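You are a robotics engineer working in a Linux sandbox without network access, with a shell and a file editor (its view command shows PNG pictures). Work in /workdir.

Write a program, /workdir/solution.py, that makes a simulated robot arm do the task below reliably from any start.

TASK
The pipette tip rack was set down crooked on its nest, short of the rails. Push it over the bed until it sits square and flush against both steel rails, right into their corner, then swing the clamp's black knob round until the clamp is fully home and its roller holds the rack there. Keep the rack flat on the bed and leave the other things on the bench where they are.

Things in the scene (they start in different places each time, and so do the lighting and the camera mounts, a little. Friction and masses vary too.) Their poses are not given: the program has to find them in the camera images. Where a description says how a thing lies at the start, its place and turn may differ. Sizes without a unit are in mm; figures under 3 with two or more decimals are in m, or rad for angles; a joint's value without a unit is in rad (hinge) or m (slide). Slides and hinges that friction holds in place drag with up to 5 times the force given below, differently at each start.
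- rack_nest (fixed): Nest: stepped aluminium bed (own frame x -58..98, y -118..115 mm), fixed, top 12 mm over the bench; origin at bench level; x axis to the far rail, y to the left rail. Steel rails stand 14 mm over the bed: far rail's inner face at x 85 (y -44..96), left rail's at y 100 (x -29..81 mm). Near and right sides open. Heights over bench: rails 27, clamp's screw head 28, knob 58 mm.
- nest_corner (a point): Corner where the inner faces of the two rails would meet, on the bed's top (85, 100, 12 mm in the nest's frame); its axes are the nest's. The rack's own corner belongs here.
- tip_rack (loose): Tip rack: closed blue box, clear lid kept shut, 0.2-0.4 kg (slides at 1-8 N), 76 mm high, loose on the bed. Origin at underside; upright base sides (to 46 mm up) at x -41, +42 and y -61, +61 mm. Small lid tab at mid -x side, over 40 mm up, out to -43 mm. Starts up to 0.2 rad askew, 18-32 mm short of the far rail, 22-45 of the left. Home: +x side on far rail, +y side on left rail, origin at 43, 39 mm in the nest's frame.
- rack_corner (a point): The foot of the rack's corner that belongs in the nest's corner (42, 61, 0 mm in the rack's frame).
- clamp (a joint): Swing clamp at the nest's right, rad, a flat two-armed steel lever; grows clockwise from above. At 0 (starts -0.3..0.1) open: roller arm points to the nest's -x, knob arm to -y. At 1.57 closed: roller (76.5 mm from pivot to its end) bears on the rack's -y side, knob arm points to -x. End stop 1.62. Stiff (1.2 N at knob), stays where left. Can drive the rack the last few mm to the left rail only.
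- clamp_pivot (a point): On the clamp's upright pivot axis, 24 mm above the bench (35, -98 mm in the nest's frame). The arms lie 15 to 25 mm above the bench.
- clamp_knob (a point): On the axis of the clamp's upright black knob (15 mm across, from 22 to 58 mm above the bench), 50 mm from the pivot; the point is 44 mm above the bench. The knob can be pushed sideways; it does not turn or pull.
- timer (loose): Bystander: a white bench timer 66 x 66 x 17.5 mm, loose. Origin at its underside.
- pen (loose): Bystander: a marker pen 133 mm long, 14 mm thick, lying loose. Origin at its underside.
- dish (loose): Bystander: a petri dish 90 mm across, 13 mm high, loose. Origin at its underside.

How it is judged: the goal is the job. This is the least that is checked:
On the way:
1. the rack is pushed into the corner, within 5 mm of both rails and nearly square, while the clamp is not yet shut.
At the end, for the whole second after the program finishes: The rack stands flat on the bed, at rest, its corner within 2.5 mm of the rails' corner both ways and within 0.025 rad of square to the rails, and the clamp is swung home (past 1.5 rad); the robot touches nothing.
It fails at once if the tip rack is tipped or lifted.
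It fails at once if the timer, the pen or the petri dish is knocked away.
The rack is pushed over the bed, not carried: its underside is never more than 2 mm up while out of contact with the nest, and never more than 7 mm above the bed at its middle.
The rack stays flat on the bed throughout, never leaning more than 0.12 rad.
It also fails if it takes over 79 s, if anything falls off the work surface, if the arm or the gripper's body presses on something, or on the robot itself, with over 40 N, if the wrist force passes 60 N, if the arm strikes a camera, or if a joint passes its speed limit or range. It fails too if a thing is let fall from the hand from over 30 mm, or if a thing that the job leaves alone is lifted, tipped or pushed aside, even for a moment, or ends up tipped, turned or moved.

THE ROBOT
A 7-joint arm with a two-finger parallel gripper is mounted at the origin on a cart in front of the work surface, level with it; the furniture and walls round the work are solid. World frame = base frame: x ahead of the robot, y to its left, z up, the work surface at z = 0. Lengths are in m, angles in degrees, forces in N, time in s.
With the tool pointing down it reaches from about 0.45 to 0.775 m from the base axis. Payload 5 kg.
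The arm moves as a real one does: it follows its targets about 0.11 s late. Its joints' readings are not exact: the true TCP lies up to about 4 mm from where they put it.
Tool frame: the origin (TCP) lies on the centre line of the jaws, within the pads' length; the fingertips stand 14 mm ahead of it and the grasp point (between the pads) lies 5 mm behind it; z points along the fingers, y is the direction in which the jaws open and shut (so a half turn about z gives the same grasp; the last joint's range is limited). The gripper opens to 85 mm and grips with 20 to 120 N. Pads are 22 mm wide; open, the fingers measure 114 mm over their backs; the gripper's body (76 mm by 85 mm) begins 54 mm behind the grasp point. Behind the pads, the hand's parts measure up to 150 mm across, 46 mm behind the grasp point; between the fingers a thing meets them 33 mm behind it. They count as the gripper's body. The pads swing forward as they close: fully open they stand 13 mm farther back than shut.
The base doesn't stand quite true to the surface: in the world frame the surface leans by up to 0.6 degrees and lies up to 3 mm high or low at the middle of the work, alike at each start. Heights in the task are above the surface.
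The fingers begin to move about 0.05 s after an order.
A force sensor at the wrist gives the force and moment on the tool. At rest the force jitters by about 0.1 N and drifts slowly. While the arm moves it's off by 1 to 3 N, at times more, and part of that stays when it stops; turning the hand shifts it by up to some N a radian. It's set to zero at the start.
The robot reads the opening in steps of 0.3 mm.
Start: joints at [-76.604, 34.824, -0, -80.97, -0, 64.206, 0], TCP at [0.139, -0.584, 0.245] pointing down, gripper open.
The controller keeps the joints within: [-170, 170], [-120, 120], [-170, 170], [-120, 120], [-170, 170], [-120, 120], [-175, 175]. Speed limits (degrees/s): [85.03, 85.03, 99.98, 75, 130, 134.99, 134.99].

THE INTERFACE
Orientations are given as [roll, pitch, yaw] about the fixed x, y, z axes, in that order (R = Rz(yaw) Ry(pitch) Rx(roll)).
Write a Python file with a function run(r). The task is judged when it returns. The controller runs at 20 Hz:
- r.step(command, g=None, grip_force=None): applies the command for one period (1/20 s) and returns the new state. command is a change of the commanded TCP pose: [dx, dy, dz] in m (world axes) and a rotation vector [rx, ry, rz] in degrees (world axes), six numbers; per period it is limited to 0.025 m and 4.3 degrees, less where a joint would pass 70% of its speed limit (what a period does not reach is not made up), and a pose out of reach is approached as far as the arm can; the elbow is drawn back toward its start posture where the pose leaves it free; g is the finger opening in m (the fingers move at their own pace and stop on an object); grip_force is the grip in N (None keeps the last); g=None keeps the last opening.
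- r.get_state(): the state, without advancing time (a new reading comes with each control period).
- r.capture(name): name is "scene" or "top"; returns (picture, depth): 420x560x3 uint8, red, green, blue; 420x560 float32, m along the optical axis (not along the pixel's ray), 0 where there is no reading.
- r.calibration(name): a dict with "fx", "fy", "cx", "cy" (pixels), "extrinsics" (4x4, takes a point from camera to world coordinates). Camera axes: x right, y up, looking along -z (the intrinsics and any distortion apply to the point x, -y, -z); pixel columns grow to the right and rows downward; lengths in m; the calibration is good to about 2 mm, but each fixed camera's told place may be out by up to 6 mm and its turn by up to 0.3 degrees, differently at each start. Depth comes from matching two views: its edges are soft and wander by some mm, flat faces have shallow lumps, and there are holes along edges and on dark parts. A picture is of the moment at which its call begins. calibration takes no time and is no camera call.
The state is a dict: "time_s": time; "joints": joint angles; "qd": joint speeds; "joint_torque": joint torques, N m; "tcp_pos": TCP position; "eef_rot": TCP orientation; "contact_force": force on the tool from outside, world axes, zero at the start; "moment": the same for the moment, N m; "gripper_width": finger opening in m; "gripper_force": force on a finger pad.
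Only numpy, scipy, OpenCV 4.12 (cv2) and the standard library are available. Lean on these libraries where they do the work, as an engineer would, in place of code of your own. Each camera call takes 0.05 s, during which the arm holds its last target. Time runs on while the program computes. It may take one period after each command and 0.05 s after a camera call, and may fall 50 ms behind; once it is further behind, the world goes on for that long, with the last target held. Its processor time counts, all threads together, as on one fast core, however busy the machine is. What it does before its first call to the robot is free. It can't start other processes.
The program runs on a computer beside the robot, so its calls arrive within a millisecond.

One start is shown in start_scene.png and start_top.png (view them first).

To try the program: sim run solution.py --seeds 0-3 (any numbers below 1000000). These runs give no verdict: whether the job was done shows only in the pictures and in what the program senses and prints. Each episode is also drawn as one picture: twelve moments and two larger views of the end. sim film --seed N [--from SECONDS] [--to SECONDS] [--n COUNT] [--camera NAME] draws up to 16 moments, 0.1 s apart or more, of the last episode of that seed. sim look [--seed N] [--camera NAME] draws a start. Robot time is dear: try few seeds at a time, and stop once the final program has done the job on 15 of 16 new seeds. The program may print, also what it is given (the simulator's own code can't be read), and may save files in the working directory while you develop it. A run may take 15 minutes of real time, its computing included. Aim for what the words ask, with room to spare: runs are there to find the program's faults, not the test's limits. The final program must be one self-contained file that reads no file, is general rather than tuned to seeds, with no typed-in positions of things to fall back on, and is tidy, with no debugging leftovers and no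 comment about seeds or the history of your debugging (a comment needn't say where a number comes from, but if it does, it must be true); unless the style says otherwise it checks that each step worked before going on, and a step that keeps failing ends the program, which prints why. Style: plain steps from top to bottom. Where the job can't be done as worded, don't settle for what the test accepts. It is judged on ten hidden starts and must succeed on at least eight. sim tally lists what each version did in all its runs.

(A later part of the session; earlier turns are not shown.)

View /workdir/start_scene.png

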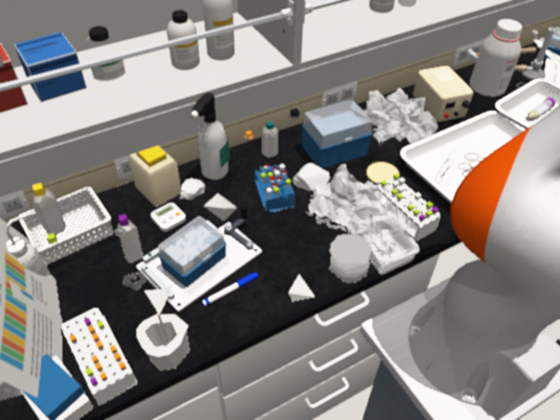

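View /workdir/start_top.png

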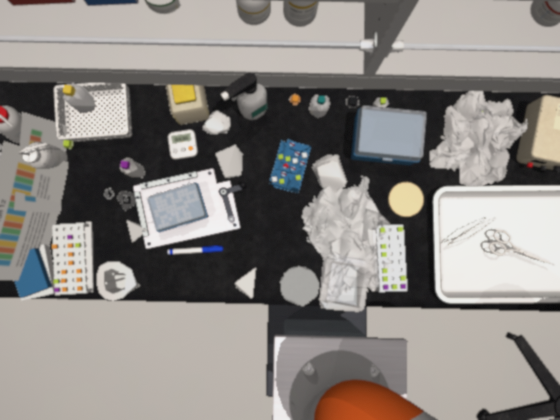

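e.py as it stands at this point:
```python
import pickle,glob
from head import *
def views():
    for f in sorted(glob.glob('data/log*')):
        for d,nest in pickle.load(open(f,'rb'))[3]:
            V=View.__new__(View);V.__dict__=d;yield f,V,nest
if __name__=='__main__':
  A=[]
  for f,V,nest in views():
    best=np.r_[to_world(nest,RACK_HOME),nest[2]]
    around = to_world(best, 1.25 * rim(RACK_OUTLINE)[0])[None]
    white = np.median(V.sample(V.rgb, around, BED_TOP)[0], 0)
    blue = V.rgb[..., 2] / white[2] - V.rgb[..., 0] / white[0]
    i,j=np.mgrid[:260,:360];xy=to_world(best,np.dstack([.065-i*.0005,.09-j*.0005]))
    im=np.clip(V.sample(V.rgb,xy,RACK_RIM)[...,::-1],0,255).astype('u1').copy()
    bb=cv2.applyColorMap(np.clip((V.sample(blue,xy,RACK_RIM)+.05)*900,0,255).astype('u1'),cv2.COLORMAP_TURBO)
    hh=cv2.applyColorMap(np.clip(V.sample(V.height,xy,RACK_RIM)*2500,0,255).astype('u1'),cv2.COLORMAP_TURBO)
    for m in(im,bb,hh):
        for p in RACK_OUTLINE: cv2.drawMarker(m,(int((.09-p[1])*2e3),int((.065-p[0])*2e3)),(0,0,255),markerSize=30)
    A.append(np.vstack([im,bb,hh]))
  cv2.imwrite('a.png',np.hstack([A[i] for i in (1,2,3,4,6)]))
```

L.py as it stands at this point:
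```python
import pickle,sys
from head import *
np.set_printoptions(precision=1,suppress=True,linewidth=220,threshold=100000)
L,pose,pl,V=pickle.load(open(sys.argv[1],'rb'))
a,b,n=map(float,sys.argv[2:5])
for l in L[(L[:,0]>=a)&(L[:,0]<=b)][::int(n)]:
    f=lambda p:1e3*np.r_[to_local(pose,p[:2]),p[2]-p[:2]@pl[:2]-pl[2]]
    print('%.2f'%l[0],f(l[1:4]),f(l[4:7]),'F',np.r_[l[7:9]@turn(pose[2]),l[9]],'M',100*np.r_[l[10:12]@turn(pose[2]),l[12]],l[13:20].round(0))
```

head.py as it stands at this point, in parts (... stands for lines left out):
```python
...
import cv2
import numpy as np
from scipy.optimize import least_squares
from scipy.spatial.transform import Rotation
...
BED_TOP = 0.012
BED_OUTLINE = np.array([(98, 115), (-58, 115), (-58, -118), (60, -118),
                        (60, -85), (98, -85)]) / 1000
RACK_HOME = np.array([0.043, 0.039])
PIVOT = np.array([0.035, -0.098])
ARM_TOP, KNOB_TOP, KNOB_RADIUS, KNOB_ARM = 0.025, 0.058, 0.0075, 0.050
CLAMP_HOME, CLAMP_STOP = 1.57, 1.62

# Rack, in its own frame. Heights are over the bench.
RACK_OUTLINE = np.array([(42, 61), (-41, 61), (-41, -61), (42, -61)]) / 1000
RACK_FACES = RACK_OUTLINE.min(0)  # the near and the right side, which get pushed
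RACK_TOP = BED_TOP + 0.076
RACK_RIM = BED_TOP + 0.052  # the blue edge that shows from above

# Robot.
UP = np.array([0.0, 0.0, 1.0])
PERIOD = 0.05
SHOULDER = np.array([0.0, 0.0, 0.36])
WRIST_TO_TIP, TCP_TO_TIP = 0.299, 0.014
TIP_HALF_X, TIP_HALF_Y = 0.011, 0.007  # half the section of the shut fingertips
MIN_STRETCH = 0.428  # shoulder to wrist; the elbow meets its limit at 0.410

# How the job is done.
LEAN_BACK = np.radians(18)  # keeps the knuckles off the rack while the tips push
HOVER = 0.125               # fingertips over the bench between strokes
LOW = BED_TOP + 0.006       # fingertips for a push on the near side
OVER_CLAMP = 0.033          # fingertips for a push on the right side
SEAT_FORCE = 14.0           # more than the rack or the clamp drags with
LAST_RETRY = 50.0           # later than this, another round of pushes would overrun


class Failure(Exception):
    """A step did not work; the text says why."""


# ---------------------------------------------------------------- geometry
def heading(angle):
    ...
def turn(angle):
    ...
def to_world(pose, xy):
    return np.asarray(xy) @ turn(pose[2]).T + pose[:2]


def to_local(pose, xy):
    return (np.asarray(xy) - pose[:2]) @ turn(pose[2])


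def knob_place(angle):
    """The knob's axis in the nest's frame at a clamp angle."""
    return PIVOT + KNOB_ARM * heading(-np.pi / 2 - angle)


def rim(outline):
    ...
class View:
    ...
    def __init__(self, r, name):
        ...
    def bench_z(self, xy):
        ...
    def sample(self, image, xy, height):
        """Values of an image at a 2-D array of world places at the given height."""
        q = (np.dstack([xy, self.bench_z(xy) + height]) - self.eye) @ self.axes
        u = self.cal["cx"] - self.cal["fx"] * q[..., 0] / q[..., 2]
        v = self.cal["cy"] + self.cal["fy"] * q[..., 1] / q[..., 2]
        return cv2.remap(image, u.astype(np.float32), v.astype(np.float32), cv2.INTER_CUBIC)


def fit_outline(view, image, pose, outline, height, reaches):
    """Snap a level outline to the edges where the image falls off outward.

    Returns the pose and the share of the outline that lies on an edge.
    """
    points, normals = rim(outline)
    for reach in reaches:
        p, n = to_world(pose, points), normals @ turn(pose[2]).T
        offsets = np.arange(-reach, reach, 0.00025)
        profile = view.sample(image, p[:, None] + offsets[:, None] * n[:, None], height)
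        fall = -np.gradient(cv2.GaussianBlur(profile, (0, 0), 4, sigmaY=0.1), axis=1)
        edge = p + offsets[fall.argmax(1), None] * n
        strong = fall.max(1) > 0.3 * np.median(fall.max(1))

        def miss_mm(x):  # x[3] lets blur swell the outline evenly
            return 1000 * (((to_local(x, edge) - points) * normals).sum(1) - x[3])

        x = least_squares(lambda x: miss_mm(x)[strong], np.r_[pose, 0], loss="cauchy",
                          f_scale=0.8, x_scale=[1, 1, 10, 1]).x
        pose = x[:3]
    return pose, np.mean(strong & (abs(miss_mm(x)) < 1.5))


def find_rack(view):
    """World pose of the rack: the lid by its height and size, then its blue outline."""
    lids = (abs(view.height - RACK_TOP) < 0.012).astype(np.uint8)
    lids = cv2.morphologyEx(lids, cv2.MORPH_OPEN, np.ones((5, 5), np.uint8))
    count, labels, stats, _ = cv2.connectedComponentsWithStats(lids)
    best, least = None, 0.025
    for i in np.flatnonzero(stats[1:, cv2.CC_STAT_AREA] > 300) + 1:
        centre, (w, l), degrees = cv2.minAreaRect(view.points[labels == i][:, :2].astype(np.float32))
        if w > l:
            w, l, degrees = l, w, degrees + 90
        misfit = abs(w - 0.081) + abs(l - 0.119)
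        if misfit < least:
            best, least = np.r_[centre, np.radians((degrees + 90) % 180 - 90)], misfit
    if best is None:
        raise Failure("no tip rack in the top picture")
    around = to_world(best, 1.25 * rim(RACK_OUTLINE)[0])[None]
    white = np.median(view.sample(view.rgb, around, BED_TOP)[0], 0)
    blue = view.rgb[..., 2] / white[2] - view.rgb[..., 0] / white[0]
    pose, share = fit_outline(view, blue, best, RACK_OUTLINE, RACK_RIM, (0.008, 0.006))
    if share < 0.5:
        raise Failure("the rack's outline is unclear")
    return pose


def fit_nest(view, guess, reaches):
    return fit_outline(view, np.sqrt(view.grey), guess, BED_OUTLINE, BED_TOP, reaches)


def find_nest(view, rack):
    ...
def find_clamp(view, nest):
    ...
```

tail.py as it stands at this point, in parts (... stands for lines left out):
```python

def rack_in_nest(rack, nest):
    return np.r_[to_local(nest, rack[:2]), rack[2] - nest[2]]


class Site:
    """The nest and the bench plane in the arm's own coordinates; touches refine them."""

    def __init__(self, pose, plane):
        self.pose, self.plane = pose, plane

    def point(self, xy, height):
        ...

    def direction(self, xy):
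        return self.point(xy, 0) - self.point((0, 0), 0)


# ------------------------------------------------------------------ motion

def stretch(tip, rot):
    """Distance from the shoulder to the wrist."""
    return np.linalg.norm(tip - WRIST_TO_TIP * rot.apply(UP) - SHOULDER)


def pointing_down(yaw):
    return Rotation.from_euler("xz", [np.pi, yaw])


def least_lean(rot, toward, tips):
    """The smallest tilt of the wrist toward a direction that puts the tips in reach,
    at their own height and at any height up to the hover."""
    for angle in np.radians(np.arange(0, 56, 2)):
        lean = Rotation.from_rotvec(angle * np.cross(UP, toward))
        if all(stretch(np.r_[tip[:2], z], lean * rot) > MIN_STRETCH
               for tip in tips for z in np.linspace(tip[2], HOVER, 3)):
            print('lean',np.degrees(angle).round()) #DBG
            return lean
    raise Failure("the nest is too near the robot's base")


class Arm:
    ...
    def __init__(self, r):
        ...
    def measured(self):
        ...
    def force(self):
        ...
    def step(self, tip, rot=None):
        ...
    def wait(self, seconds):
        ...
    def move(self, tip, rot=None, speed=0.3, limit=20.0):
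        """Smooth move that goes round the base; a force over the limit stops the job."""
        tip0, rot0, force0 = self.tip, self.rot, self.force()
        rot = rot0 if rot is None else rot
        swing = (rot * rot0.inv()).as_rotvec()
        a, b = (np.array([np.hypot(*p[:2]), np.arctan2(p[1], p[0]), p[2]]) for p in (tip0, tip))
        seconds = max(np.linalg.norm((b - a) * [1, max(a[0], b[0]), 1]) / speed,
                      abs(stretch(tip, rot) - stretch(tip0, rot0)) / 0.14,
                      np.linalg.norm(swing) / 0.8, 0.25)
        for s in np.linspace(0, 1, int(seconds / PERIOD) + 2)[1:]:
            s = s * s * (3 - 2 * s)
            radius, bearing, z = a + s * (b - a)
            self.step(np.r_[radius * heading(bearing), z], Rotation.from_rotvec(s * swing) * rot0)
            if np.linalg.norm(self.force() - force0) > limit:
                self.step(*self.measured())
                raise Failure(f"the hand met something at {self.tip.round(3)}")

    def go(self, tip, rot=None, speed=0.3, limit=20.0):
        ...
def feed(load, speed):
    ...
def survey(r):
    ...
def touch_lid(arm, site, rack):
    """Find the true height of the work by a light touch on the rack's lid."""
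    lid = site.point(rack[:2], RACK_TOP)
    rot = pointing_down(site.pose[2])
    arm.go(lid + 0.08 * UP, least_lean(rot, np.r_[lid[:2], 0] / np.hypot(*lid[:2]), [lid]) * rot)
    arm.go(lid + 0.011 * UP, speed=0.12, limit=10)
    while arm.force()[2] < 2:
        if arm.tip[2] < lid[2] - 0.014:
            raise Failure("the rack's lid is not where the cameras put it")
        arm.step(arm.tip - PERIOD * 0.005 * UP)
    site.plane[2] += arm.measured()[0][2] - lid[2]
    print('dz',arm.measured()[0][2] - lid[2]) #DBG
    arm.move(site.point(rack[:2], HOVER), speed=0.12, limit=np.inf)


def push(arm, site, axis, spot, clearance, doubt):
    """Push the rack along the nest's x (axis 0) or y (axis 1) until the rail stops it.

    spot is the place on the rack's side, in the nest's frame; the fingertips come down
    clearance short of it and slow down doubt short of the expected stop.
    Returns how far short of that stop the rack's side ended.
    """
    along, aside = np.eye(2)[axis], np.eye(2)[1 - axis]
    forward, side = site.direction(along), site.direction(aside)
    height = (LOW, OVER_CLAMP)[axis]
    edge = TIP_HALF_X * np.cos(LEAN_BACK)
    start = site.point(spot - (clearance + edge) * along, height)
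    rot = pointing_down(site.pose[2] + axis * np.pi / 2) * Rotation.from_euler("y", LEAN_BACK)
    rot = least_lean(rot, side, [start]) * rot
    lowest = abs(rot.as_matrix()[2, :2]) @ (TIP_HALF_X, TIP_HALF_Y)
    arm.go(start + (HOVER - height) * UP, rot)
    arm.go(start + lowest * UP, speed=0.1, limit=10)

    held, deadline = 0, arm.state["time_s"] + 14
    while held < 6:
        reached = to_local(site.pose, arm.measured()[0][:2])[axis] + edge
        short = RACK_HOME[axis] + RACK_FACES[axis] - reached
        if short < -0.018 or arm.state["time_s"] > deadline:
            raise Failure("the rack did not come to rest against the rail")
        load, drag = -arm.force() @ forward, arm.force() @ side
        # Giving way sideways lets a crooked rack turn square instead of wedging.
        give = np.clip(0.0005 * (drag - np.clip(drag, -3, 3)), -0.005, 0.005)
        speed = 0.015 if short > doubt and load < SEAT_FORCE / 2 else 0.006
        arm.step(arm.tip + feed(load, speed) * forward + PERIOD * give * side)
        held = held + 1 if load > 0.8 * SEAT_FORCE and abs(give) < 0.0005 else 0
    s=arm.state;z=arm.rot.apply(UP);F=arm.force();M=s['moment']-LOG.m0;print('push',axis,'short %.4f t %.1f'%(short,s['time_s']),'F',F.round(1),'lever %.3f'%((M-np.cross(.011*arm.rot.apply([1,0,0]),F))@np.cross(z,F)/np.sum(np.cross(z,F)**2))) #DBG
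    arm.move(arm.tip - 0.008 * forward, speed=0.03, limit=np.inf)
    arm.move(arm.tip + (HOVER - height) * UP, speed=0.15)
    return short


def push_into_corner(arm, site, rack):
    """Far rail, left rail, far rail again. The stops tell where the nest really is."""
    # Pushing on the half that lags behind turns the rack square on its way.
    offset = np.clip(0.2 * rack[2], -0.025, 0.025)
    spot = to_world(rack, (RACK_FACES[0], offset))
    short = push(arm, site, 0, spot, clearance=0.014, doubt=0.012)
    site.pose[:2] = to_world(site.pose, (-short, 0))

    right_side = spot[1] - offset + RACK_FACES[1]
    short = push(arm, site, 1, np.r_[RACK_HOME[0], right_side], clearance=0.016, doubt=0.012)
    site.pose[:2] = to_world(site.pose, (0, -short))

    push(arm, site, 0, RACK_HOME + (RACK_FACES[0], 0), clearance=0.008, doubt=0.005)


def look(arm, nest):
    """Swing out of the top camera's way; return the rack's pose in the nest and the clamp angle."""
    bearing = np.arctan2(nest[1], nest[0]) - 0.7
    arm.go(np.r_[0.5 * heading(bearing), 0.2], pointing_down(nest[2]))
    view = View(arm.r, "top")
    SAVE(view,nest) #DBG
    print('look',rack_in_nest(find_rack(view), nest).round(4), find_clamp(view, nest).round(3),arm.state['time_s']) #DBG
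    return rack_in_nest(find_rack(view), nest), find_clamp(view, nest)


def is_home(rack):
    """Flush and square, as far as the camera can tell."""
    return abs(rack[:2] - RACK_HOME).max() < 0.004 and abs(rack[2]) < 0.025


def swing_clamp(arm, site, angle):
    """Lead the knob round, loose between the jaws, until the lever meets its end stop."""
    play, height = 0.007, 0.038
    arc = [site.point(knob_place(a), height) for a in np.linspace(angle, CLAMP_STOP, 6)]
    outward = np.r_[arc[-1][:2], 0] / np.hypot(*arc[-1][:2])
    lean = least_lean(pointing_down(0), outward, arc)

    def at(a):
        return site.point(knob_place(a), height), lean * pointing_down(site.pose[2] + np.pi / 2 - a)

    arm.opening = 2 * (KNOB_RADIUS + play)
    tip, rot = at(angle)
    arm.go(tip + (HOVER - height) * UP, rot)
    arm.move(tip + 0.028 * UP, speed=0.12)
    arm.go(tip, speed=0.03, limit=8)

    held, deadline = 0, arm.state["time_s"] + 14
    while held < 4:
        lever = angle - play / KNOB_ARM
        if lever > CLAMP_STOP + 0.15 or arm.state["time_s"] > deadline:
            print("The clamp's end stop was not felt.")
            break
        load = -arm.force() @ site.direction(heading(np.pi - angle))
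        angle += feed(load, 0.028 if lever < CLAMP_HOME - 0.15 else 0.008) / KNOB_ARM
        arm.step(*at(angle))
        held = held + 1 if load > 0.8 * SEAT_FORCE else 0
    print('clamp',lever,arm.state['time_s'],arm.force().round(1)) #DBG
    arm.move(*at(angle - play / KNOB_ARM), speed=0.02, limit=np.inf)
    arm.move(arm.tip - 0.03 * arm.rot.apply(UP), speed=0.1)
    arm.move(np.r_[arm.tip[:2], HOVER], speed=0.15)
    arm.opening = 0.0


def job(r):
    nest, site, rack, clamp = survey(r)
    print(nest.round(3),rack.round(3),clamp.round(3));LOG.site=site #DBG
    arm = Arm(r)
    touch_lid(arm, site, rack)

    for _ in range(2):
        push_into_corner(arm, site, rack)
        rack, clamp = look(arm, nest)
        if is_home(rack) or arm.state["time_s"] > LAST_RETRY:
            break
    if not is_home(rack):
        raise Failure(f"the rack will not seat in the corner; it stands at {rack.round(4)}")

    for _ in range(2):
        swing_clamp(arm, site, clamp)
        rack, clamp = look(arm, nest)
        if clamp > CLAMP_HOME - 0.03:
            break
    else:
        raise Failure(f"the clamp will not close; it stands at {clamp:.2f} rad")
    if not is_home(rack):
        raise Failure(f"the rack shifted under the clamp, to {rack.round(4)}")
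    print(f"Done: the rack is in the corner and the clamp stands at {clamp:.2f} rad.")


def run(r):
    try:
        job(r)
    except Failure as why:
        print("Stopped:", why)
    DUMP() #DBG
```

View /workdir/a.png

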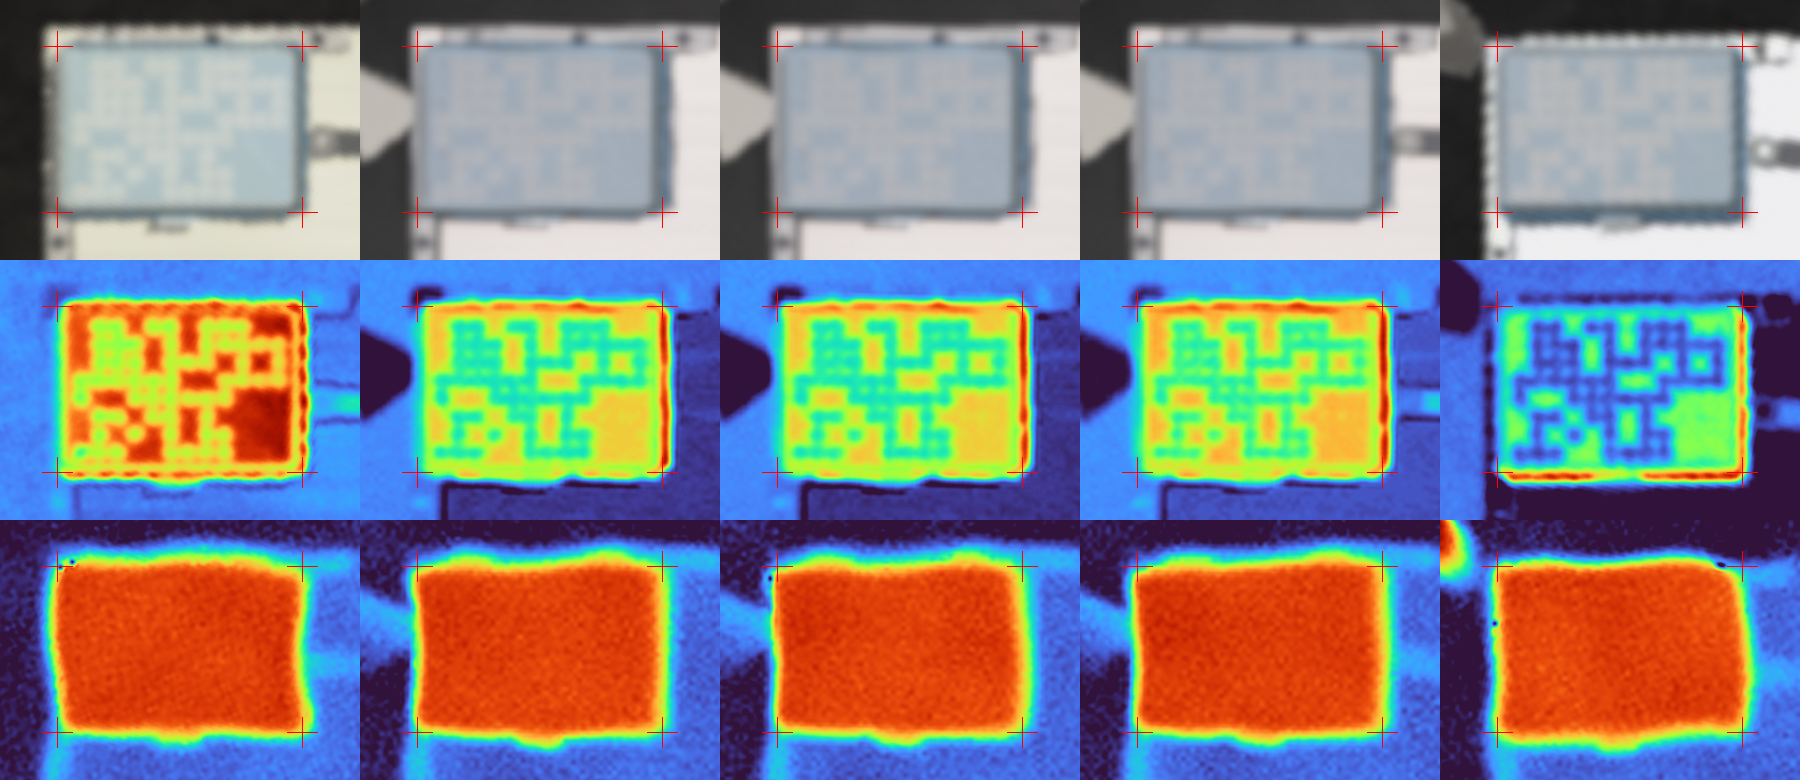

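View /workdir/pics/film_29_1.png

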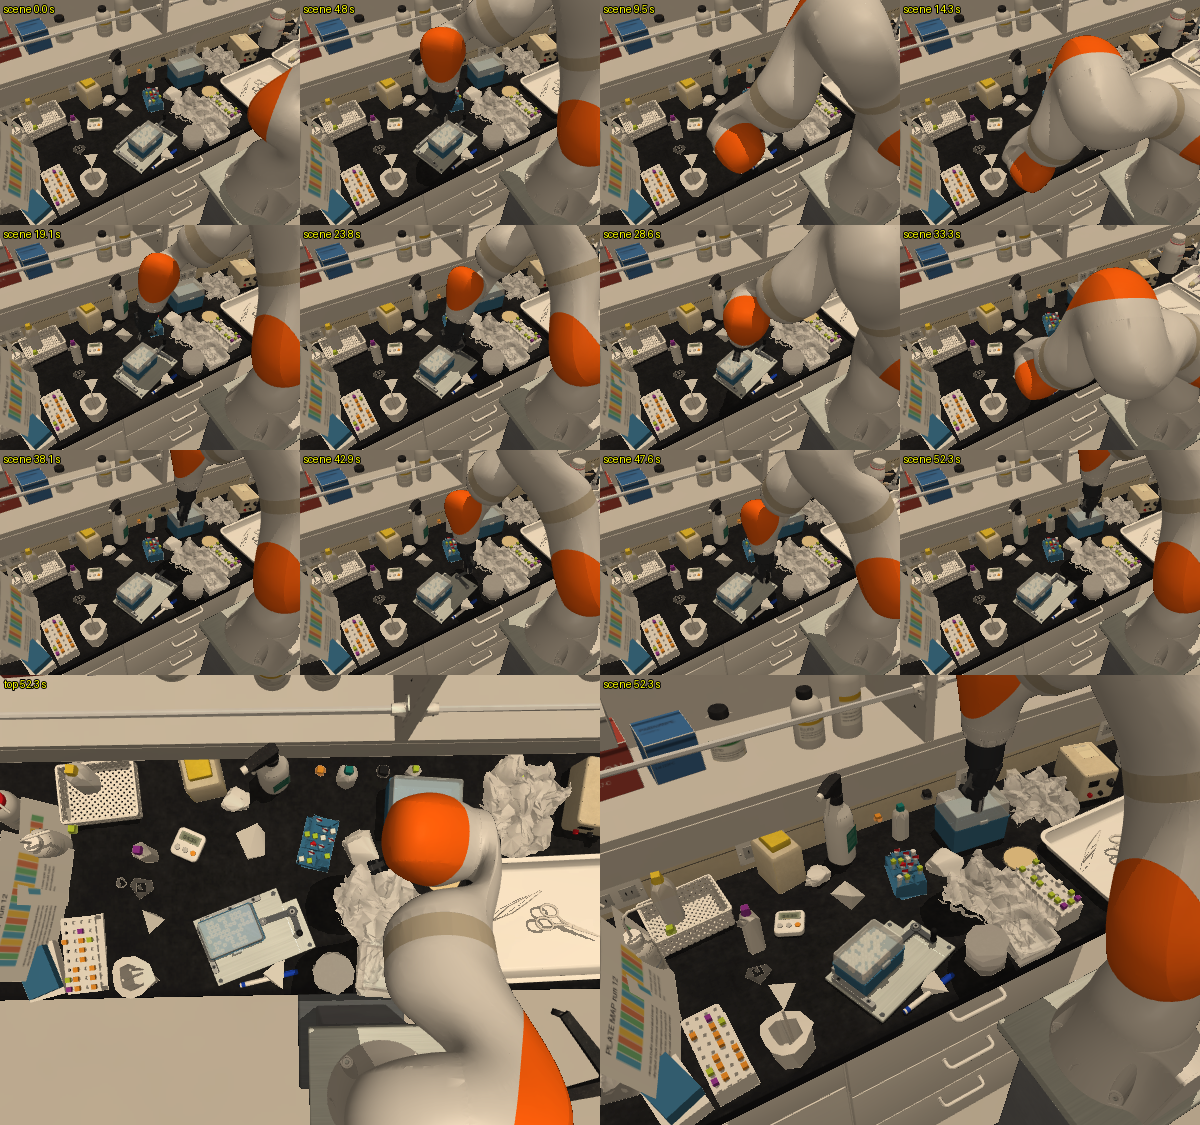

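```bash
cd /workdir; cat > e2.py <<'E'
from e import *
for f,V,nest in views():
    rack=np.r_[to_world(nest,RACK_HOME),nest[2]]
    around = to_world(rack, 1.25 * rim(RACK_OUTLINE)[0])[None]
    white = np.median(V.sample(V.rgb, around, BED_TOP)[0], 0)
    blue = V.rgb[..., 2] / white[2] - V.rgb[..., 0] / white[0]
    P,N=rim(RACK_OUTLINE);p=to_world(rack,P);n=N@turn(rack[2]).T
    off=np.arange(-.005,.012,.00025)
    pr=V.sample(blue,p[:,None]+off[:,None]*n[:,None],RACK_RIM)
    out=''
    for d in([0,1],[0,-1],[1,0],[-1,0]):
        s=N@d>.5;q=pr[s].mean(0);g=-np.gradient(cv2.GaussianBlur(q[None],(0,0),3)[0])
        out+='| %5.2f %5.1f '%(((V.eye[:2]-p[s])*n[s]).sum(1).mean()/1.32,1e3*(off[g.argmax()]))
    print(f,out,(rack_in_nest(find_rack(V),nest)-[*RACK_HOME,0]).round(4))
E
python3 - <<'E'
s=open('head.py').read()
s=s.replace('''        def miss_mm(x):  # x[3] lets blur swell the outline evenly
            return 1000 * (((to_local(x, edge) - points) * normals).sum(1) - x[3])
''','''        def miss_mm(x):  # x[3:] lets blur swell the outline along each axis
            return 1000 * (((to_local(x, edge) - points) * normals).sum(1) - abs(normals) @ x[3:])
''').replace('''miss_mm(x)[strong], np.r_[pose, 0], loss="cauchy",
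                          f_scale=0.8, x_scale=[1, 1, 10, 1]).x''','''np.r_[miss_mm(x)[strong], 300 * x[3:]], np.r_[pose, 0, 0],
                          loss="cauchy", f_scale=0.8, x_scale=[1, 1, 10, 1, 1]).x''')
t=open('tail.py').read()
fn='''def rack_in_nest(rack, nest):
    return np.r_[to_local(nest, rack[:2]), rack[2] - nest[2]]


'''
t=t.replace(fn,'');s=s.replace('def knob_place',fn+'def knob_place')
a=t.index('        tip0, rot0, force0');b=t.index('            if np.linalg.norm(self.force() - force0)')
t=t[:a]+'''        tip0, rot0, force0 = self.tip, self.rot, self.force()
        rot = rot0 if rot is None else rot
        swing = (rot * rot0.inv()).as_rotvec()
        # Steering the wrist's radius and bearing keeps the whole path in reach.
        a, b = (np.r_[polar(wrist(p, q)), p[2]] for p, q in ((tip0, rot0), (tip, rot)))
        seconds = max(np.linalg.norm((b - a) * [1, max(a[0], b[0]), 1]) / speed,
                      abs(b[0] - a[0]) / 0.15, np.linalg.norm(swing) / 0.65, 0.25)
        u = np.linspace(0, 1, int(seconds / PERIOD) + 3)[1:-1]
        pace = np.minimum(np.minimum(u, 1 - u), 0.35 / seconds)
        for s in np.cumsum(pace) / pace.sum():
            radius, bearing, z = a + s * (b - a)
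            turned = Rotation.from_rotvec(s * swing) * rot0
            xy = radius * heading(bearing) + WRIST_TO_TIP * turned.apply(UP)[:2]
            self.step(np.r_[xy, z], turned)
'''+t[b:]
t=t.replace('''def stretch(tip, rot):
    """Distance from the shoulder to the wrist."""
    return np.linalg.norm(tip - WRIST_TO_TIP * rot.apply(UP) - SHOULDER)
''','''def polar(point):
    return np.hypot(*point[:2]), np.arctan2(point[1], point[0])


def wrist(tip, rot):
    return tip - WRIST_TO_TIP * rot.apply(UP)


def outward(point):
    return np.r_[heading(polar(point)[1]), 0]
''').replace("stretch(np.r_[tip[:2], z], lean * rot) >","np.linalg.norm(wrist(np.r_[tip[:2], z], lean * rot) - SHOULDER) >")
t=t.replace("np.r_[lid[:2], 0] / np.hypot(*lid[:2])","outward(lid)").replace('''    outward = np.r_[arc[-1][:2], 0] / np.hypot(*arc[-1][:2])
''','').replace("pointing_down(0), outward, arc","pointing_down(0), outward(arc[-1]), arc").replace("np.arctan2(nest[1], nest[0]) - 0.7","polar(nest)[1] - 0.7")
open('head.py','w').write(s);open('tail.py','w').write(t)
E
python3 e2.py; python3 t.py; python3 L.py data/log_345_270.pkl 7.5 21 5
```

```text
data/log_345_270.pkl | -0.15  -2.7 |  0.06   2.8 | -0.05   2.8 | -0.01   3.3  [-0.0004 -0.0028 -0.0003]
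data/log_345_270.pkl | -0.15  -2.7 |  0.06   2.8 | -0.05   2.8 | -0.01   3.3  [-0.0004 -0.0028  0.0002]
data/log_350_365.pkl | -0.22  -3.0 |  0.13   4.0 | -0.05   2.5 | -0.02   3.5  [-0.0006 -0.0037  0.0031]
data/log_350_365.pkl | -0.22  -3.0 |  0.13   3.5 | -0.05   2.5 | -0.02   3.5  [-0.0006 -0.0034  0.0045]
data/log_350_365.pkl | -0.22  -3.0 |  0.13   3.5 | -0.05   2.5 | -0.02   3.5  [-0.0006 -0.0034  0.0045]
data/log_482_348.pkl | -0.18   1.5 |  0.09   2.5 | -0.18   0.8 |  0.12   4.5  [-0.0018 -0.0005  0.0067]
data/log_482_348.pkl | -0.18   1.5 |  0.09   2.5 | -0.18   0.5 |  0.12   4.5  [-0.002  -0.0006  0.0069]
0 [0.339 0.277 0.362] 0.92 rack [27.8 36.6] -0.038 clamp -0.051 scene [ 6.2 -6.6] 0.001 0.71 dz 4.4 -2.5 t 0.30
1 [0.365 0.245 0.375] 0.96 rack [18.8 30.3] 0.077 clamp -0.153 scene [-5.9  1.8] 0.003 0.76 dz 0.8 -1.2 t 0.25
2 [0.35  0.409 0.078] 0.92 rack [24.  31.1] -0.173 clamp -0.262 scene [-4.7  6.6] 0.003 0.72 dz 7.4 -2.8 t 0.21
3 [0.427 0.373 0.241] 0.94 rack [31.6 37.2] -0.136 clamp -0.016 scene [7.9 5.5] 0.002 0.71 dz 2.8 -0.0 t 0.21
4 [0.354 0.385 0.121] 0.88 rack [17.4 23.6] 0.04 clamp -0.297 scene [1.2 0.1] 0.007 0.56 dz -7.7 2.7 t 0.22
5 [0.404 0.323 0.071] 0.99 rack [35.8 15.2] -0.015 clamp 0.041 scene [ 2.  -1.1] 0.010 0.76 dz -6.2 0.0 t 0.20
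6 [0.429 0.409 0.302] 0.95 rack [38.2 29.4] 0.183 clamp -0.265 scene [-3.7  4.5] 0.002 0.77 dz 3.9 -2.1 t 0.27
7 [0.41  0.378 0.195] 0.93 rack [32.6 30. ] 0.191 clamp -0.234 scene [8.3 5.5] 0.001 0.73 dz 4.5 5.0 t 0.26
8 [0.365 0.381 0.309] 0.95 rack [20.  36.7] -0.049 clamp -0.272 scene [ 4.7 -0.9] 0.001 0.59 dz 1.2 3.6 t 0.20
9 [0.405 0.347 0.126] 0.98 rack [28.  25.4] 0.129 clamp 0.019 scene [-3.   3.6] -0.005 0.79 dz 3.9 0.4 t 0.18
10 [0.369 0.417 0.06 ] 0.96 rack [30.5 27.3] -0.151 clamp 0.027 scene [-0.2  0.4] 0.003 0.61 dz -1.2 0.2 t 0.19
11 [0.389 0.355 0.085] 0.98 rack [28.7 29.9] 0.122 clamp 0.052 scene [-0.1  1.1] 0.001 0.72 dz 5.2 1.2 t 0.19
12 [0.482 0.352 0.258] 0.92 rack [21.4 36.4] 0.12 clamp -0.033 scene [-1.6 -3.5] 0.002 0.80 dz -1.3 4.8 t 0.18
13 [0.365 0.33  0.146] 0.98 rack [21.5 35.3] -0.015 clamp -0.158 scene [-6.4 -1.1] -0.001 0.73 dz 3.2 1.8 t 0.18
14 [0.352 0.353 0.336] 0.96 rack [23.3 34.1] 0.085 clamp -0.123 scene [ 6.8 -0.9] 0.002 0.78 dz 2.2 -0.1 t 0.21
15 [0.372 0.427 0.169] 0.94 rack [24.8 38.1] 0.069 clamp -0.051 scene [-2.4 -4.8] -0.001 0.59 dz 5.3 -2.4 t 0.20
16 [0.4   0.374 0.302] 0.92 rack [27.1 30.1] -0.169 clamp -0.012 scene [10.7  7. ] -0.003 0.67 dz 1.5 -3.3 t 0.20
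17 [0.368 0.386 0.17 ] 0.91 rack [26.1 37.9] 0.05 clamp -0.019 scene [9.2 5.5] 0.004 0.61 dz 2.1 2.1 t 0.20
18 [0.421 0.353 0.075] 0.98 rack [22.5 47.8] -0.068 clamp -0.133 scene [-4.  -5.6] -0.001 0.77 dz -6.4 1.2 t 0.20
19 [0.464 0.367 0.069] 0.92 rack [29.7 30.7] 0.021 clamp -0.183 scene [-8. -4.] 0.004 0.69 dz -6.3 -3.6 t 0.20
20 [0.353 0.371 0.053] 0.96 rack [34.2 43.4] 0.252 clamp -0.049 scene [-3.2 -4. ] 0.002 0.61 dz 10.9 5.4 t 0.18
21 [0.37  0.28  0.204] 0.98 rack [28.  24.2] -0.14 clamp -0.141 scene [5.1 2.2] -0.004 0.80 dz 3.4 3.4 t 0.18
22 [0.345 0.358 0.082] 0.95 rack [22.8 25.7] -0.119 clamp -0.026 scene [-3.2  2.5] 0.003 0.69 dz -3.3 -2.9 t 0.19
23 [0.394 0.416 0.327] 0.98 rack [25.5 29.8] 0.038 clamp -0.168 scene [0.8 3.9] -0.001 0.46 dz -0.6 -6.0 t 0.19
7.53 [15.3  7.8 89. ] [15.3  7.8 89.5] F [-0.1 -0.  -0. ] M [ 1.5 -0.9  4.2] [  30.   32.   10. -112.   -9.   36.   26.]
7.78 [15.3  7.8 87.7] [15.4  7.9 88.2] F [-0.1 -0.2  0.3] M [ 1.5 -1.5  4.1] [  31.   33.   10. -112.   -9.   36.   25.]
8.03 [ 15.3   7.8 110.2] [15.2  7.7 96.4] F [-0.3  0.8 -1.6] M [ 1.2 -1.   4.2] [  31.   32.   10. -112.   -8.   37.   25.]
8.28 [ 13.6   7.7 125. ] [ 15.4   7.8 123.9] F [ 0.5 -0.5  1.4] M [-2.2 -5.1  4.1] [  31.   28.   10. -112.   -7.   40.   24.]
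8.53 [ -1.8   6.7 125. ] [  5.3   6.9 124.7] F [0.1 0.1 0.2] M [11.7  1.4  4.8] [  39.   27.    5. -114.  -14.   40.   33.]
8.78 [-24.7   4.7 125. ] [-13.1   5.6 124.1] F [ 0.6 -0.1 -0.2] M [33.8 11.5  6.3] [  54.   28.   -2. -116.  -27.   43.   50.]
9.03 [-44.2   2.6 125. ] [-33.4   3.6 123.7] F [-1.2  1.  -1. ] M [59.5 28.   4. ] [  68.   32.   -7. -117.  -38.   50.   66.]
9.28 [-50.4   1.8 125. ] [-45.2   2.3 123.9] F [-1.1  1.7 -1. ] M [71.4 35.6  3.6] [  75.   36.   -9. -117.  -43.   55.   74.]
9.53 [-50.4   1.8 125. ] [-45.8   2.  124.1] F [-0.5  1.  -0.5] M [68.8 31.8  5.6] [  76.   36.   -9. -117.  -43.   55.   74.]
9.78 [-48.1   1.9 124.5] [-46.4   1.8 124.3] F [0.1 0.3 0.4] M [66.5 29.4  6.2] [  76.   36.   -9. -117.  -43.   56.   75.]
10.03 [-50.4   1.8 125. ] [-50.2   1.9 124.9] F [-0.8  1.2 -0.8] M [73.8 36.5  4.5] [  78.   38.   -9. -117.  -44.   57.   77.]
10.28 [-50.4   1.8 122.2] [-50.4   1.9 124.7] F [ 0.2 -0.4  0.7] M [69.6 34.1  5.6] [  79.   38.  -10. -117.  -44.   57.   77.]
10.53 [-50.4   1.8  96.9] [-50.3   1.9 108.7] F [-0.2 -0.4  0.3] M [70.  34.3  5.8] [  79.   40.  -10. -116.  -44.   56.   78.]
10.78 [-50.4   1.8  60.4] [-50.3   1.9  74.8] F [ 0.4  1.2 -0.5] M [72.3 34.8  5.2] [  80.   45.  -11. -116.  -45.   52.   81.]
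11.03 [-50.4   1.8  31.4] [-50.4   1.9  41.1] F [-0.8 -0.3 -0.1] M [74.3 35.6  5.6] [  80.   50.  -11. -114.  -45.   49.   84.]
11.28 [-50.4   1.8  25.3] [-50.4   1.8  25.8] F [-0.  -0.  -0.5] M [74.  35.3  5.4] [  81.   52.  -12. -114.  -45.   48.   85.]
11.53 [-48.9   1.8  25.3] [-50.1   1.9  25.3] F [-0.2 -0.4 -0. ] M [72.9 36.3  4.3] [  81.   53.  -12. -114.  -45.   48.   85.]
11.78 [-45.2   1.8  25.3] [-46.6   1.8  25.3] F [ 0.3 -0.1 -0.2] M [72.8 35.1  5.2] [  81.   53.  -12. -113.  -45.   48.   84.]
12.03 [-41.4   1.8  25.3] [-42.9   1.8  25.4] F [ 0.3 -0.3  0. ] M [73.2 34.9  5. ] [  81.   53.  -12. -113.  -45.   48.   84.]
12.28 [-37.7   1.8  25.3] [-39.1   1.8  25.3] F [ 0.1 -0.1 -0.1] M [72.3 34.8  5. ] [  81.   53.  -13. -113.  -44.   48.   83.]
12.53 [-34.    1.8  25.3] [-35.4   1.8  25.3] F [-0.8 -0.1  0.4] M [70.9 44.4 -4.2] [  81.   53.  -14. -112.  -44.   47.   82.]
12.78 [-30.4   1.8  25.3] [-31.8   1.8  25.3] F [-0.8  0.   0.4] M [70.7 42.5 -4.3] [  81.   53.  -14. -112.  -44.   47.   81.]
13.03 [-26.8   1.8  25.3] [-28.2   1.8  25.4] F [-0.6  0.   0.4] M [70.2 42.8 -3.6] [  81.   54.  -15. -111.  -43.   47.   81.]
13.28 [-23.1   1.8  25.3] [-24.6   1.8  25.3] F [-0.3  0.2  0.2] M [70.4 42.8 -3.8] [  81.   54.  -15. -111.  -43.   47.   80.]
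13.53 [-19.5   1.8  25.3] [-20.9   1.8  25.3] F [-0.6  0.1  0.3] M [68.4 42.4 -4.2] [  81.   54.  -16. -111.  -43.   47.   79.]
13.78 [-17.6   1.8  25.3] [-18.2   1.8  25.4] F [-0.6 -0.   0.3] M [68.8 41.8 -4.2] [  81.   54.  -16. -110.  -42.   46.   79.]
14.03 [-16.2   1.8  25.3] [-16.8   1.8  25.3] F [-0.5  0.   0.2] M [67.5 42.2 -4.2] [  81.   54.  -17. -110.  -42.   46.   78.]
14.28 [-14.8   1.8  25.3] [-15.3   1.8  25.3] F [-0.6  0.1  0.5] M [68.4 42.1 -4.1] [  81.   54.  -17. -110.  -42.   46.   78.]
14.53 [-13.3   1.8  25.3] [-13.9   1.8  25.4] F [-0.7  0.2  0.2] M [66.7 41.8 -4.8] [  82.   55.  -17. -110.  -41.   46.   77.]
14.78 [-11.9   1.8  25.3] [-12.5   1.8  25.3] F [-0.6 -0.1  0.5] M [65.6 41.2 -4.4] [  82.   55.  -17. -110.  -41.   46.   77.]
15.03 [-10.5   1.8  25.3] [-11.1   1.7  25.3] F [-1.2 -0.7  0.5] M [ 59.1  50.  -16.9] [  82.   55.  -18. -109.  -41.   46.   77.]
15.28 [-9.1  1.8 25.3] [-9.7  1.7 25.4] F [-1.3 -0.5  0.3] M [ 58.8  50.1 -17. ] [  82.   55.  -18. -109.  -40.   46.   76.]
15.53 [-7.9  1.8 25.3] [-8.6  1.7 25.3] F [-10.5   1.5   3.1] M [  49.8  164.6 -131.2] [  82.   55.  -18. -109.  -40.   46.   76.]
15.78 [-7.9  1.8 25.3] [-8.4  1.7 25.3] F [-15.4   2.7   5.2] M [  37.   217.3 -188.9] [  82.   55.  -19. -109.  -40.   46.   76.]
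16.03 [-12.    1.8  25.3] [-9.2  1.7 25.3] F [ 0.5 -0.2 -0. ] M [72.2 32.1  7.4] [  82.   55.  -19. -109.  -40.   45.   76.]
16.28 [-16.    1.8  30.5] [-15.7   1.8  25.9] F [-0.2  0.1 -1.6] M [77.9 38.9  4.7] [  83.   55.  -19. -110.  -39.   45.   76.]
16.53 [-16.    1.8  73.5] [-15.9   1.8  54.2] F [-0.5  0.2 -1.4] M [75.5 36.5  6.3] [  83.   51.  -19. -111.  -39.   47.   74.]
16.78 [-16.    1.8 121.2] [-15.8   2.  104.6] F [0.3 0.5 0.6] M [69.9 33.5  5.2] [  84.   44.  -20. -112.  -39.   52.   70.]
17.03 [-15.5   1.4 132.3] [-15.7   1.9 131.5] F [0.3 0.2 0.7] M [70.8 33.8  5.1] [  84.   40.  -20. -113.  -39.   54.   68.]
17.28 [-11.3  -3.2 131.8] [-13.2  -0.9 132. ] F [ 0.1  0.1 -0.4] M [71.1 37.5  6.1] [  83.   38.  -20. -115.  -40.   51.   66.]
17.53 [ -3.7 -11.8 130.9] [ -5.4  -6.8 131.2] F [-1.3 -0.5 -0.2] M [53.9 49.  -1.4] [  80.   34.  -20. -119.  -45.   44.   60.]
17.78 [  6.  -23.5 129.8] [ 23.   -1.  130.9] F [-0.7  0.7  0.1] M [46.7 43.1  6.8] [  72.   30.  -17. -120.  -46.   35.   44.]
18.03 [ 16.4 -37.  128.5] [ 46.7  -3.4 131. ] F [-0.   0.6  0.5] M [26.1 37.2  6.4] [  58.   27.  -10. -120.  -42.   28.   21.]
18.28 [ 26.2 -51.  127.3] [ 55.6 -11.3 129.7] F [-0.7  0.4  0.7] M [13.  36.3  5.7] [  43.   25.   -0. -120.  -35.   24.   -0.]
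18.53 [ 34.4 -63.7 126.2] [ 60.7 -19.2 128.1] F [-1.9  0.2  1.5] M [ 3.7 31.2  5.1] [  29.   25.   11. -119.  -27.   23.  -21.]
18.78 [ 40.3 -73.3 125.4] [ 66.2 -27.7 126.7] F [-1.8  0.6  1.3] M [-8.2 22.8  4.6] [  14.   28.   22. -116.  -20.   26.  -40.]
19.03 [ 42.9 -77.9 125. ] [ 70.7 -34.2 126.2] F [-1.3 -0.7  1. ] M [-16.9  15.2   4.5] [   5.   30.   28. -114.  -15.   29.  -54.]
19.28 [ 43.  -78.1 125. ] [ 71.4 -35.4 126.1] F [-1.5 -0.2  0.7] M [-15.8  16.2   5. ] [   5.   31.   28. -113.  -14.   30.  -58.]
19.53 [ 71.  -36.  126.1] [ 71.4 -35.4 126.1] F [-1.4 -0.1  0.7] M [-14.7  15.3   4.7] [   5.   31.   28. -113.  -14.   30.  -58.]
19.78 [ 60.7 -52.7 125.7] [ 65.6 -44.6 125.8] F [-1.  -1.   1.3] M [-15.4  12.7   4.4] [  -0.   32.   31. -113.  -11.   32.  -65.]
20.03 [ 46.5 -73.3 125.1] [ 51.6 -66.3 125.1] F [-2.2 -0.9  0.7] M [-32.    4.7   3.7] [ -10.   34.   37. -112.   -7.   37.  -80.]
20.28 [ 43.  -78.1 125. ] [ 43.4 -77.9 124.9] F [-1.8 -0.9  0.8] M [-35.8  -0.2   3.9] [ -14.   36.   38. -111.   -5.   40.  -88.]
20.53 [ 43.  -78.1 122. ] [ 43.  -78.1 124.6] F [ 0.  -0.   1.1] M [-33.1  -0.4   3.5] [ -13.   36.   36. -111.   -4.   40.  -90.]
20.78 [ 43.  -78.1  95.2] [ 43.1 -78.1 107.6] F [-0.2 -0.4  1.4] M [-32.4  -0.7   3.2] [ -11.   37.   35. -111.   -3.   38.  -90.]
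```

```bash
cd /workdir; python3 - <<'E'
s=open('head.py').read()
s=s.replace('''x[3:] lets blur swell the outline along each axis''','x[3] lets blur swell the outline evenly').replace('abs(normals) @ x[3:])','x[3])')
s=s.replace('''np.r_[miss_mm(x)[strong], 300 * x[3:]], np.r_[pose, 0, 0],
                          loss="cauchy", f_scale=0.8, x_scale=[1, 1, 10, 1, 1]).x''','''miss_mm(x)[strong], np.r_[pose, 0], loss="cauchy",
                          f_scale=0.8, x_scale=[1, 1, 10, 1]).x''')
s=s.replace('''def fit_outline(view, image, pose, outline, height, reaches):
    """Snap a level outline to''','''def fit_outline(view, image, pose, points, normals, height, reaches):
    """Snap points of a level outline to''').replace('''    """
    points, normals = rim(outline)
    for reach''','''    """
    for reach''')
s=s.replace('''    around = to_world(best, 1.25 * rim(RACK_OUTLINE)[0])[None]
    white = np.median(view.sample(view.rgb, around, BED_TOP)[0], 0)
''','''    points, normals = rim(RACK_OUTLINE)
    white = np.median(view.sample(view.rgb, to_world(best, 1.25 * points)[None], BED_TOP)[0], 0)
''').replace('''    pose, share = fit_outline(view, blue, best, RACK_OUTLINE, RACK_RIM, (0.008, 0.006))
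''','''    clear = normals[:, 1] < 0.5  # the left side shows only faintly, through the lid's wall
    pose, share = fit_outline(view, blue, best, points[clear], normals[clear], RACK_BASE_TOP,
                              (0.009, 0.006, 0.005))
''').replace("guess, BED_OUTLINE, BED_TOP","guess, *rim(BED_OUTLINE), BED_TOP")
s=s.replace('RACK_TOP = BED_TOP + 0.076\nRACK_RIM = BED_TOP + 0.052  # the blue edge that shows from above','RACK_BASE_TOP, RACK_TOP = BED_TOP + 0.046, BED_TOP + 0.076')
s=s.replace('''LAST_RETRY = 50.0           # later than this, another round of pushes would overrun
''','''LAST_PUSH, LAST_SWING = 50.0, 62.0  # a retry begun later would overrun the time allowed
''')
t=open('tail.py').read()
a=t.index('def push_into_corner');b=t.index('def look')
t=t[:a]+t[b:]
t=t.replace('''    Returns how far short of that stop the rack's side ended.
''','''    The stop tells where the nest really is along that axis.
''').replace('''speed=0.15)
    return short
''','''speed=0.15)
    site.pose[:2] = to_world(site.pose, -short * along)
''')
a=t.index('def job');b=t.index('def run')
t=t[:a]+'''def job(r):
    # 1. Find everything, and feel for the height.
    nest, site, rack, clamp = survey(r)
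    print(nest.round(3),rack.round(3),clamp.round(3));LOG.site=site #DBG
    arm = Arm(r)
    touch_lid(arm, site, rack)

    # 2. To the far rail. Pushing on the half that lags turns the rack square on its way.
    offset = np.clip(0.2 * rack[2], -0.025, 0.025)
    spot = to_world(rack, (RACK_FACES[0], offset))
    push(arm, site, 0, spot, clearance=0.014, doubt=0.012)

    # 3. Along it to the left rail, then to the far rail again in case it crept off.
    right_side = spot[1] - offset + RACK_FACES[1]
    push(arm, site, 1, np.r_[RACK_HOME[0], right_side], clearance=0.016, doubt=0.012)
    push(arm, site, 0, RACK_HOME + (RACK_FACES[0], 0), clearance=0.008, doubt=0.005)

    # 4. Check, and push again toward the rail with the wider gap if need be.
    rack, clamp = look(arm, nest)
    while not is_home(rack):
        if arm.state["time_s"] > LAST_PUSH:
            raise Failure(f"the rack will not seat in the corner; it stands at {rack.round(4)}")
        axis = int(np.argmax(RACK_HOME - rack[:2]))
        spot = to_world(rack, RACK_FACES * np.eye(2)[axis])
        push(arm, site, axis, spot, clearance=0.012, doubt=0.008)
        rack, clamp = look(arm, nest)

    # 5. Swing the clamp home, and check it and the rack.
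    while clamp < CLAMP_HOME - 0.03:
        if arm.state["time_s"] > LAST_SWING:
            raise Failure(f"the clamp will not close; it stands at {clamp:.2f} rad")
        swing_clamp(arm, site, clamp)
        rack, clamp = look(arm, nest)
    if not is_home(rack):
        raise Failure(f"the rack shifted under the clamp, to {rack.round(4)}")
    print(f"Done: the rack is in the corner and the clamp stands at {clamp:.2f} rad.")


'''+t[b:]
t=t.replace('max() < 0.004','max() < 0.003')
open('head.py','w').write(s);open('tail.py','w').write(t)
E
cat > e3.py <<'E'
from e import *
for f,V,nest in views(): print(f,(1e3*(rack_in_nest(find_rack(V),nest)-[*RACK_HOME,0])).round(1))
E
python3 e3.py; python3 t.py | cut -c1-110;  cat head.py tail.py dbg.py > dev.py; sim run dev.py --seeds 0,2,5,9
```

```text
data/log_345_270.pkl [-0.3  0.9 -0.7]
data/log_345_270.pkl [-0.3  0.8 -0.1]
data/log_350_365.pkl [-0.6  0.   3.2]
data/log_350_365.pkl [-0.6  0.4  4.3]
data/log_350_365.pkl [-0.5  0.3  4.2]
data/log_482_348.pkl [-1.1  0.6  7.1]
data/log_482_348.pkl [-1.2  0.5  6.6]
0 [0.339 0.277 0.362] 0.92 rack [27.7 34.6] -0.038 clamp -0.051 scene [ 4.8 -6.6] 0.001 0.68 dz 4.4 -2.5 t 0.2
1 [0.365 0.245 0.375] 0.96 rack [18.8 29.3] 0.077 clamp -0.153 scene [-9.3  1.8] 0.002 0.66 dz 0.8 -1.2 t 0.21
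2 [0.35  0.409 0.078] 0.92 rack [23.8 29.2] -0.175 clamp -0.260 scene [-8.4  6.7] 0.003 0.61 dz 7.4 -2.8 t 0.1
3 [0.427 0.373 0.24 ] 0.94 rack [31.  35.6] -0.134 clamp -0.019 scene [2.4 5.4] 0.003 0.64 dz 2.8 -0.0 t 0.18
4 [0.354 0.385 0.121] 0.89 rack [17.5 20.4] 0.04 clamp -0.295 scene [1.2 0.7] 0.008 0.56 dz -7.7 2.7 t 0.18
5 [0.404 0.323 0.071] 0.99 rack [35.7 14.3] -0.016 clamp 0.041 scene [ 1.3 -1.1] 0.011 0.75 dz -6.2 0.0 t 0.18
6 [0.429 0.409 0.301] 0.95 rack [37.6 28. ] 0.184 clamp -0.264 scene [-7.9  5. ] 0.005 0.63 dz 3.9 -2.1 t 0.19
7 [0.41  0.378 0.195] 0.92 rack [32.2 29. ] 0.192 clamp -0.235 scene [3.2 5.8] 0.001 0.60 dz 4.5 5.0 t 0.18
8 [0.365 0.381 0.309] 0.95 rack [19.6 34.7] -0.049 clamp -0.272 scene [ 4.7 -0.9] 0.001 0.60 dz 1.2 3.6 t 0.18
9 [0.405 0.347 0.126] 0.98 rack [27.9 24.1] 0.127 clamp 0.019 scene [-8.8  3.6] -0.004 0.73 dz 3.9 0.4 t 0.18
10 [0.369 0.417 0.06 ] 0.96 rack [30.  24.5] -0.152 clamp 0.028 scene [-1.8  0.6] 0.001 0.61 dz -1.2 0.2 t 0.1
11 [0.389 0.355 0.085] 0.97 rack [28.9 26.9] 0.119 clamp 0.052 scene [-1.1  1.1] 0.001 0.71 dz 5.2 1.2 t 0.19
12 [0.482 0.352 0.257] 0.92 rack [20.4 35.5] 0.122 clamp -0.032 scene [-6.6 -3.5] 0.002 0.67 dz -1.3 4.8 t 0.1
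13 [0.365 0.33  0.146] 0.98 rack [21.4 33.2] -0.013 clamp -0.158 scene [-6.7 -1.6] -0.001 0.72 dz 3.2 1.8 t 0.
14 [0.352 0.353 0.336] 0.96 rack [23.4 32.1] 0.086 clamp -0.123 scene [4.9 0.7] -0.001 0.68 dz 2.2 -0.1 t 0.20
15 [0.372 0.427 0.17 ] 0.94 rack [24.7 34.4] 0.07 clamp -0.051 scene [-2.9 -4.7] -0.003 0.58 dz 5.3 -2.4 t 0.2
16 [0.399 0.374 0.302] 0.92 rack [26.4 28.9] -0.168 clamp -0.014 scene [6.2 7.1] 0.001 0.61 dz 1.5 -3.2 t 0.21
17 [0.368 0.386 0.17 ] 0.91 rack [25.8 39.7] 0.051 clamp -0.020 scene [11.1  5.8] 0.003 0.60 dz 2.1 2.1 t 0.20
18 [0.421 0.353 0.075] 0.98 rack [22.  46.8] -0.066 clamp -0.133 scene [-6.8 -5.6] -0.001 0.70 dz -6.4 1.2 t 0
19 [0.464 0.367 0.069] 0.92 rack [29.2 29. ] 0.022 clamp -0.184 scene [-10.7  -4.1] 0.006 0.68 dz -6.3 -3.6 t 
20 [0.353 0.371 0.053] 0.96 rack [34.3 42.3] 0.252 clamp -0.049 scene [-3.4 -3.9] 0.002 0.58 dz 10.9 5.4 t 0.1
21 [0.37  0.28  0.204] 0.98 rack [27.9 23.5] -0.14 clamp -0.142 scene [-0.3  2. ] -0.003 0.74 dz 3.4 3.4 t 0.1
22 [0.345 0.358 0.082] 0.95 rack [22.8 25.1] -0.12 clamp -0.026 scene [-3.9  2.5] 0.003 0.68 dz -3.3 -2.9 t 0.
23 [0.394 0.416 0.327] 0.98 rack [25.2 27.3] 0.039 clamp -0.168 scene [-5.2  3.8] 0.003 0.62 dz -0.6 -6.0 t 0.
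seed 0: ran (51.56 s, 0.41 s of it while the program computed)
  peaks (forces smoothed over 0.04 s; joint_speed as a share of its limit): {'wrist_N': 20.81, 'joint_speed': 0.7}
  printed:
    [0.365 0.245 0.375] [0.024 0.01  0.077] -0.154
    lean 0.0
    dz 0.002232553596541023
    lean 44.0
    push 0 short -0.0025 t 15.1 F [-13.7  -4.8   4.4] lever 0.214
    lean 0.0
    lost [-0.0001075   0.00197623 -0.00026514] 0.028050534724339285 19.075
    push 1 short 0.0005 t 25.8 F [  2.3 -13.8   4.9] lever 0.211
    lean 34.0
    lost [ 0.00081155 -0.00045737 -0.00017866] 0.019568077225259745 29.575
    push 0 short 0.0001 t 33.1 F [-13.9  -2.3   4.8] lever 0.216
    look [ 0.0429  0.0396 -0.0019] -0.153 36.525
    lean 4.0
    clamp 1.614766797196667 47.6917 [  4.8 -14.5  -8.2]
    look [ 0.0429  0.0395 -0.0016] 1.606 49.9917
    Done: the rack is in the corner and the clamp stands at 1.61 rad.
    joints [ -77.   25.  -53. -117.  -47.   21. -104.] [105.  57.  43. -81.  17.  64.  83.]
    /workdir/data/log_363_244.pkl
seed 2: ran (48.31 s, 0.31 s of it while the program computed)
  peaks (forces smoothed over 0.04 s; joint_speed as a share of its limit): {'wrist_N': 17.26, 'joint_speed': 0.64}
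  printed:
    [0.35  0.409 0.079] [ 0.019  0.01  -0.175] -0.26
    lean 0.0
    dz 6.69569201865311e-05
    lean 0.0
    push 0 short -0.0019 t 16.0 F [-14.7  -1.8   7.8] lever 0.213
    lean 0.0
    push 1 short 0.0044 t 24.4 F [  0.  -14.4   9.4] lever 0.213
    lean 0.0
    push 0 short -0.0001 t 30.8 F [-13.6  -1.8   8.1] lever 0.213
    look [ 0.0425  0.038  -0.0011] -0.26 33.625
    lean 0.0
    clamp 1.618366610829724 44.2833 [  7.4 -15.2   3.2]
    look [ 0.0424  0.038  -0.0006] 1.611 46.7333
    Done: the rack is in the corner and the clamp stands at 1.61 rad.
    joints [ -77.   26.  -31. -115.  -21.   16.  -69.] [ 85.  48.  38. -81.  20.  64.  80.]
    /workdir/data/log_348_407.pkl
seed 5: ran (47.83 s, 0.38 s of it while the program computed)
  peaks (forces smoothed over 0.04 s; joint_speed as a share of its limit): {'wrist_N': 18.2, 'joint_speed': 0.68}
  printed:
    [0.354 0.385 0.121] [0.026 0.019 0.04 ] -0.294
    lean 0.0
    dz 0.004912138783574008
    lean 0.0
    push 0 short -0.0019 t 14.2 F [-14.5  -3.    9.8] lever 0.211
    lean 0.0
    push 1 short 0.0014 t 23.1 F [  0.2 -14.5   9.7] lever 0.218
    lean 0.0
    push 0 short -0.0001 t 29.4 F [-14.   -2.    9.2] lever 0.218
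    look [0.0424 0.0396 0.0014] -0.294 32.2667
    lean 0.0
    clamp 1.616161038531898 43.875 [  2.8 -14.6   4.8]
    look [0.0424 0.0395 0.002 ] 1.62 46.275
    Done: the rack is in the corner and the clamp stands at 1.62 rad.
    joints [ -77.   26.  -32. -114.  -22.   16.  -77.] [ 84.  46.  40. -81.  18.  64.  76.]
    /workdir/data/log_356_383.pkl
seed 9: ran (51.43 s, 0.42 s of it while the program computed)
  peaks (forces smoothed over 0.04 s; joint_speed as a share of its limit): {'wrist_N': 17.48, 'joint_speed': 0.61}
  printed:
    [0.429 0.409 0.302] [0.005 0.011 0.184] -0.263
    lean 0.0
    dz 0.001026018593133296
    lean 0.0
    push 0 short 0.0040 t 15.8 F [-13.3  -5.3   9.9] lever 0.214
    lean 0.0
    push 1 short 0.0033 t 25.5 F [  1.5 -14.3   8.2] lever 0.214
    lean 0.0
    push 0 short -0.0010 t 32.0 F [-13.3  -5.   10.1] lever 0.212
    look [ 0.0419  0.039  -0.0049] -0.263 34.85
    lean 0.0
    clamp 1.6112177088651973 47.4083 [  9.9 -12.9   4.2]
    look [ 0.042   0.039  -0.0055] 1.562 49.8583
    Done: the rack is in the corner and the clamp stands at 1.56 rad.
    joints [ -77.   25.  -27. -109.  -15.   14.  -89.] [ 73.  52.  32. -81.  17.  64.  54.]
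    /workdir/data/log_423_407.pkl
seed 0 drawn, picture: /workdir/pics/film_33_0.png
seed 2 drawn, picture: /workdir/pics/film_33_2.png
seed 5 drawn, picture: /workdir/pics/film_33_5.png
seed 9 drawn, picture: /workdir/pics/film_33_9.png
4 run
```

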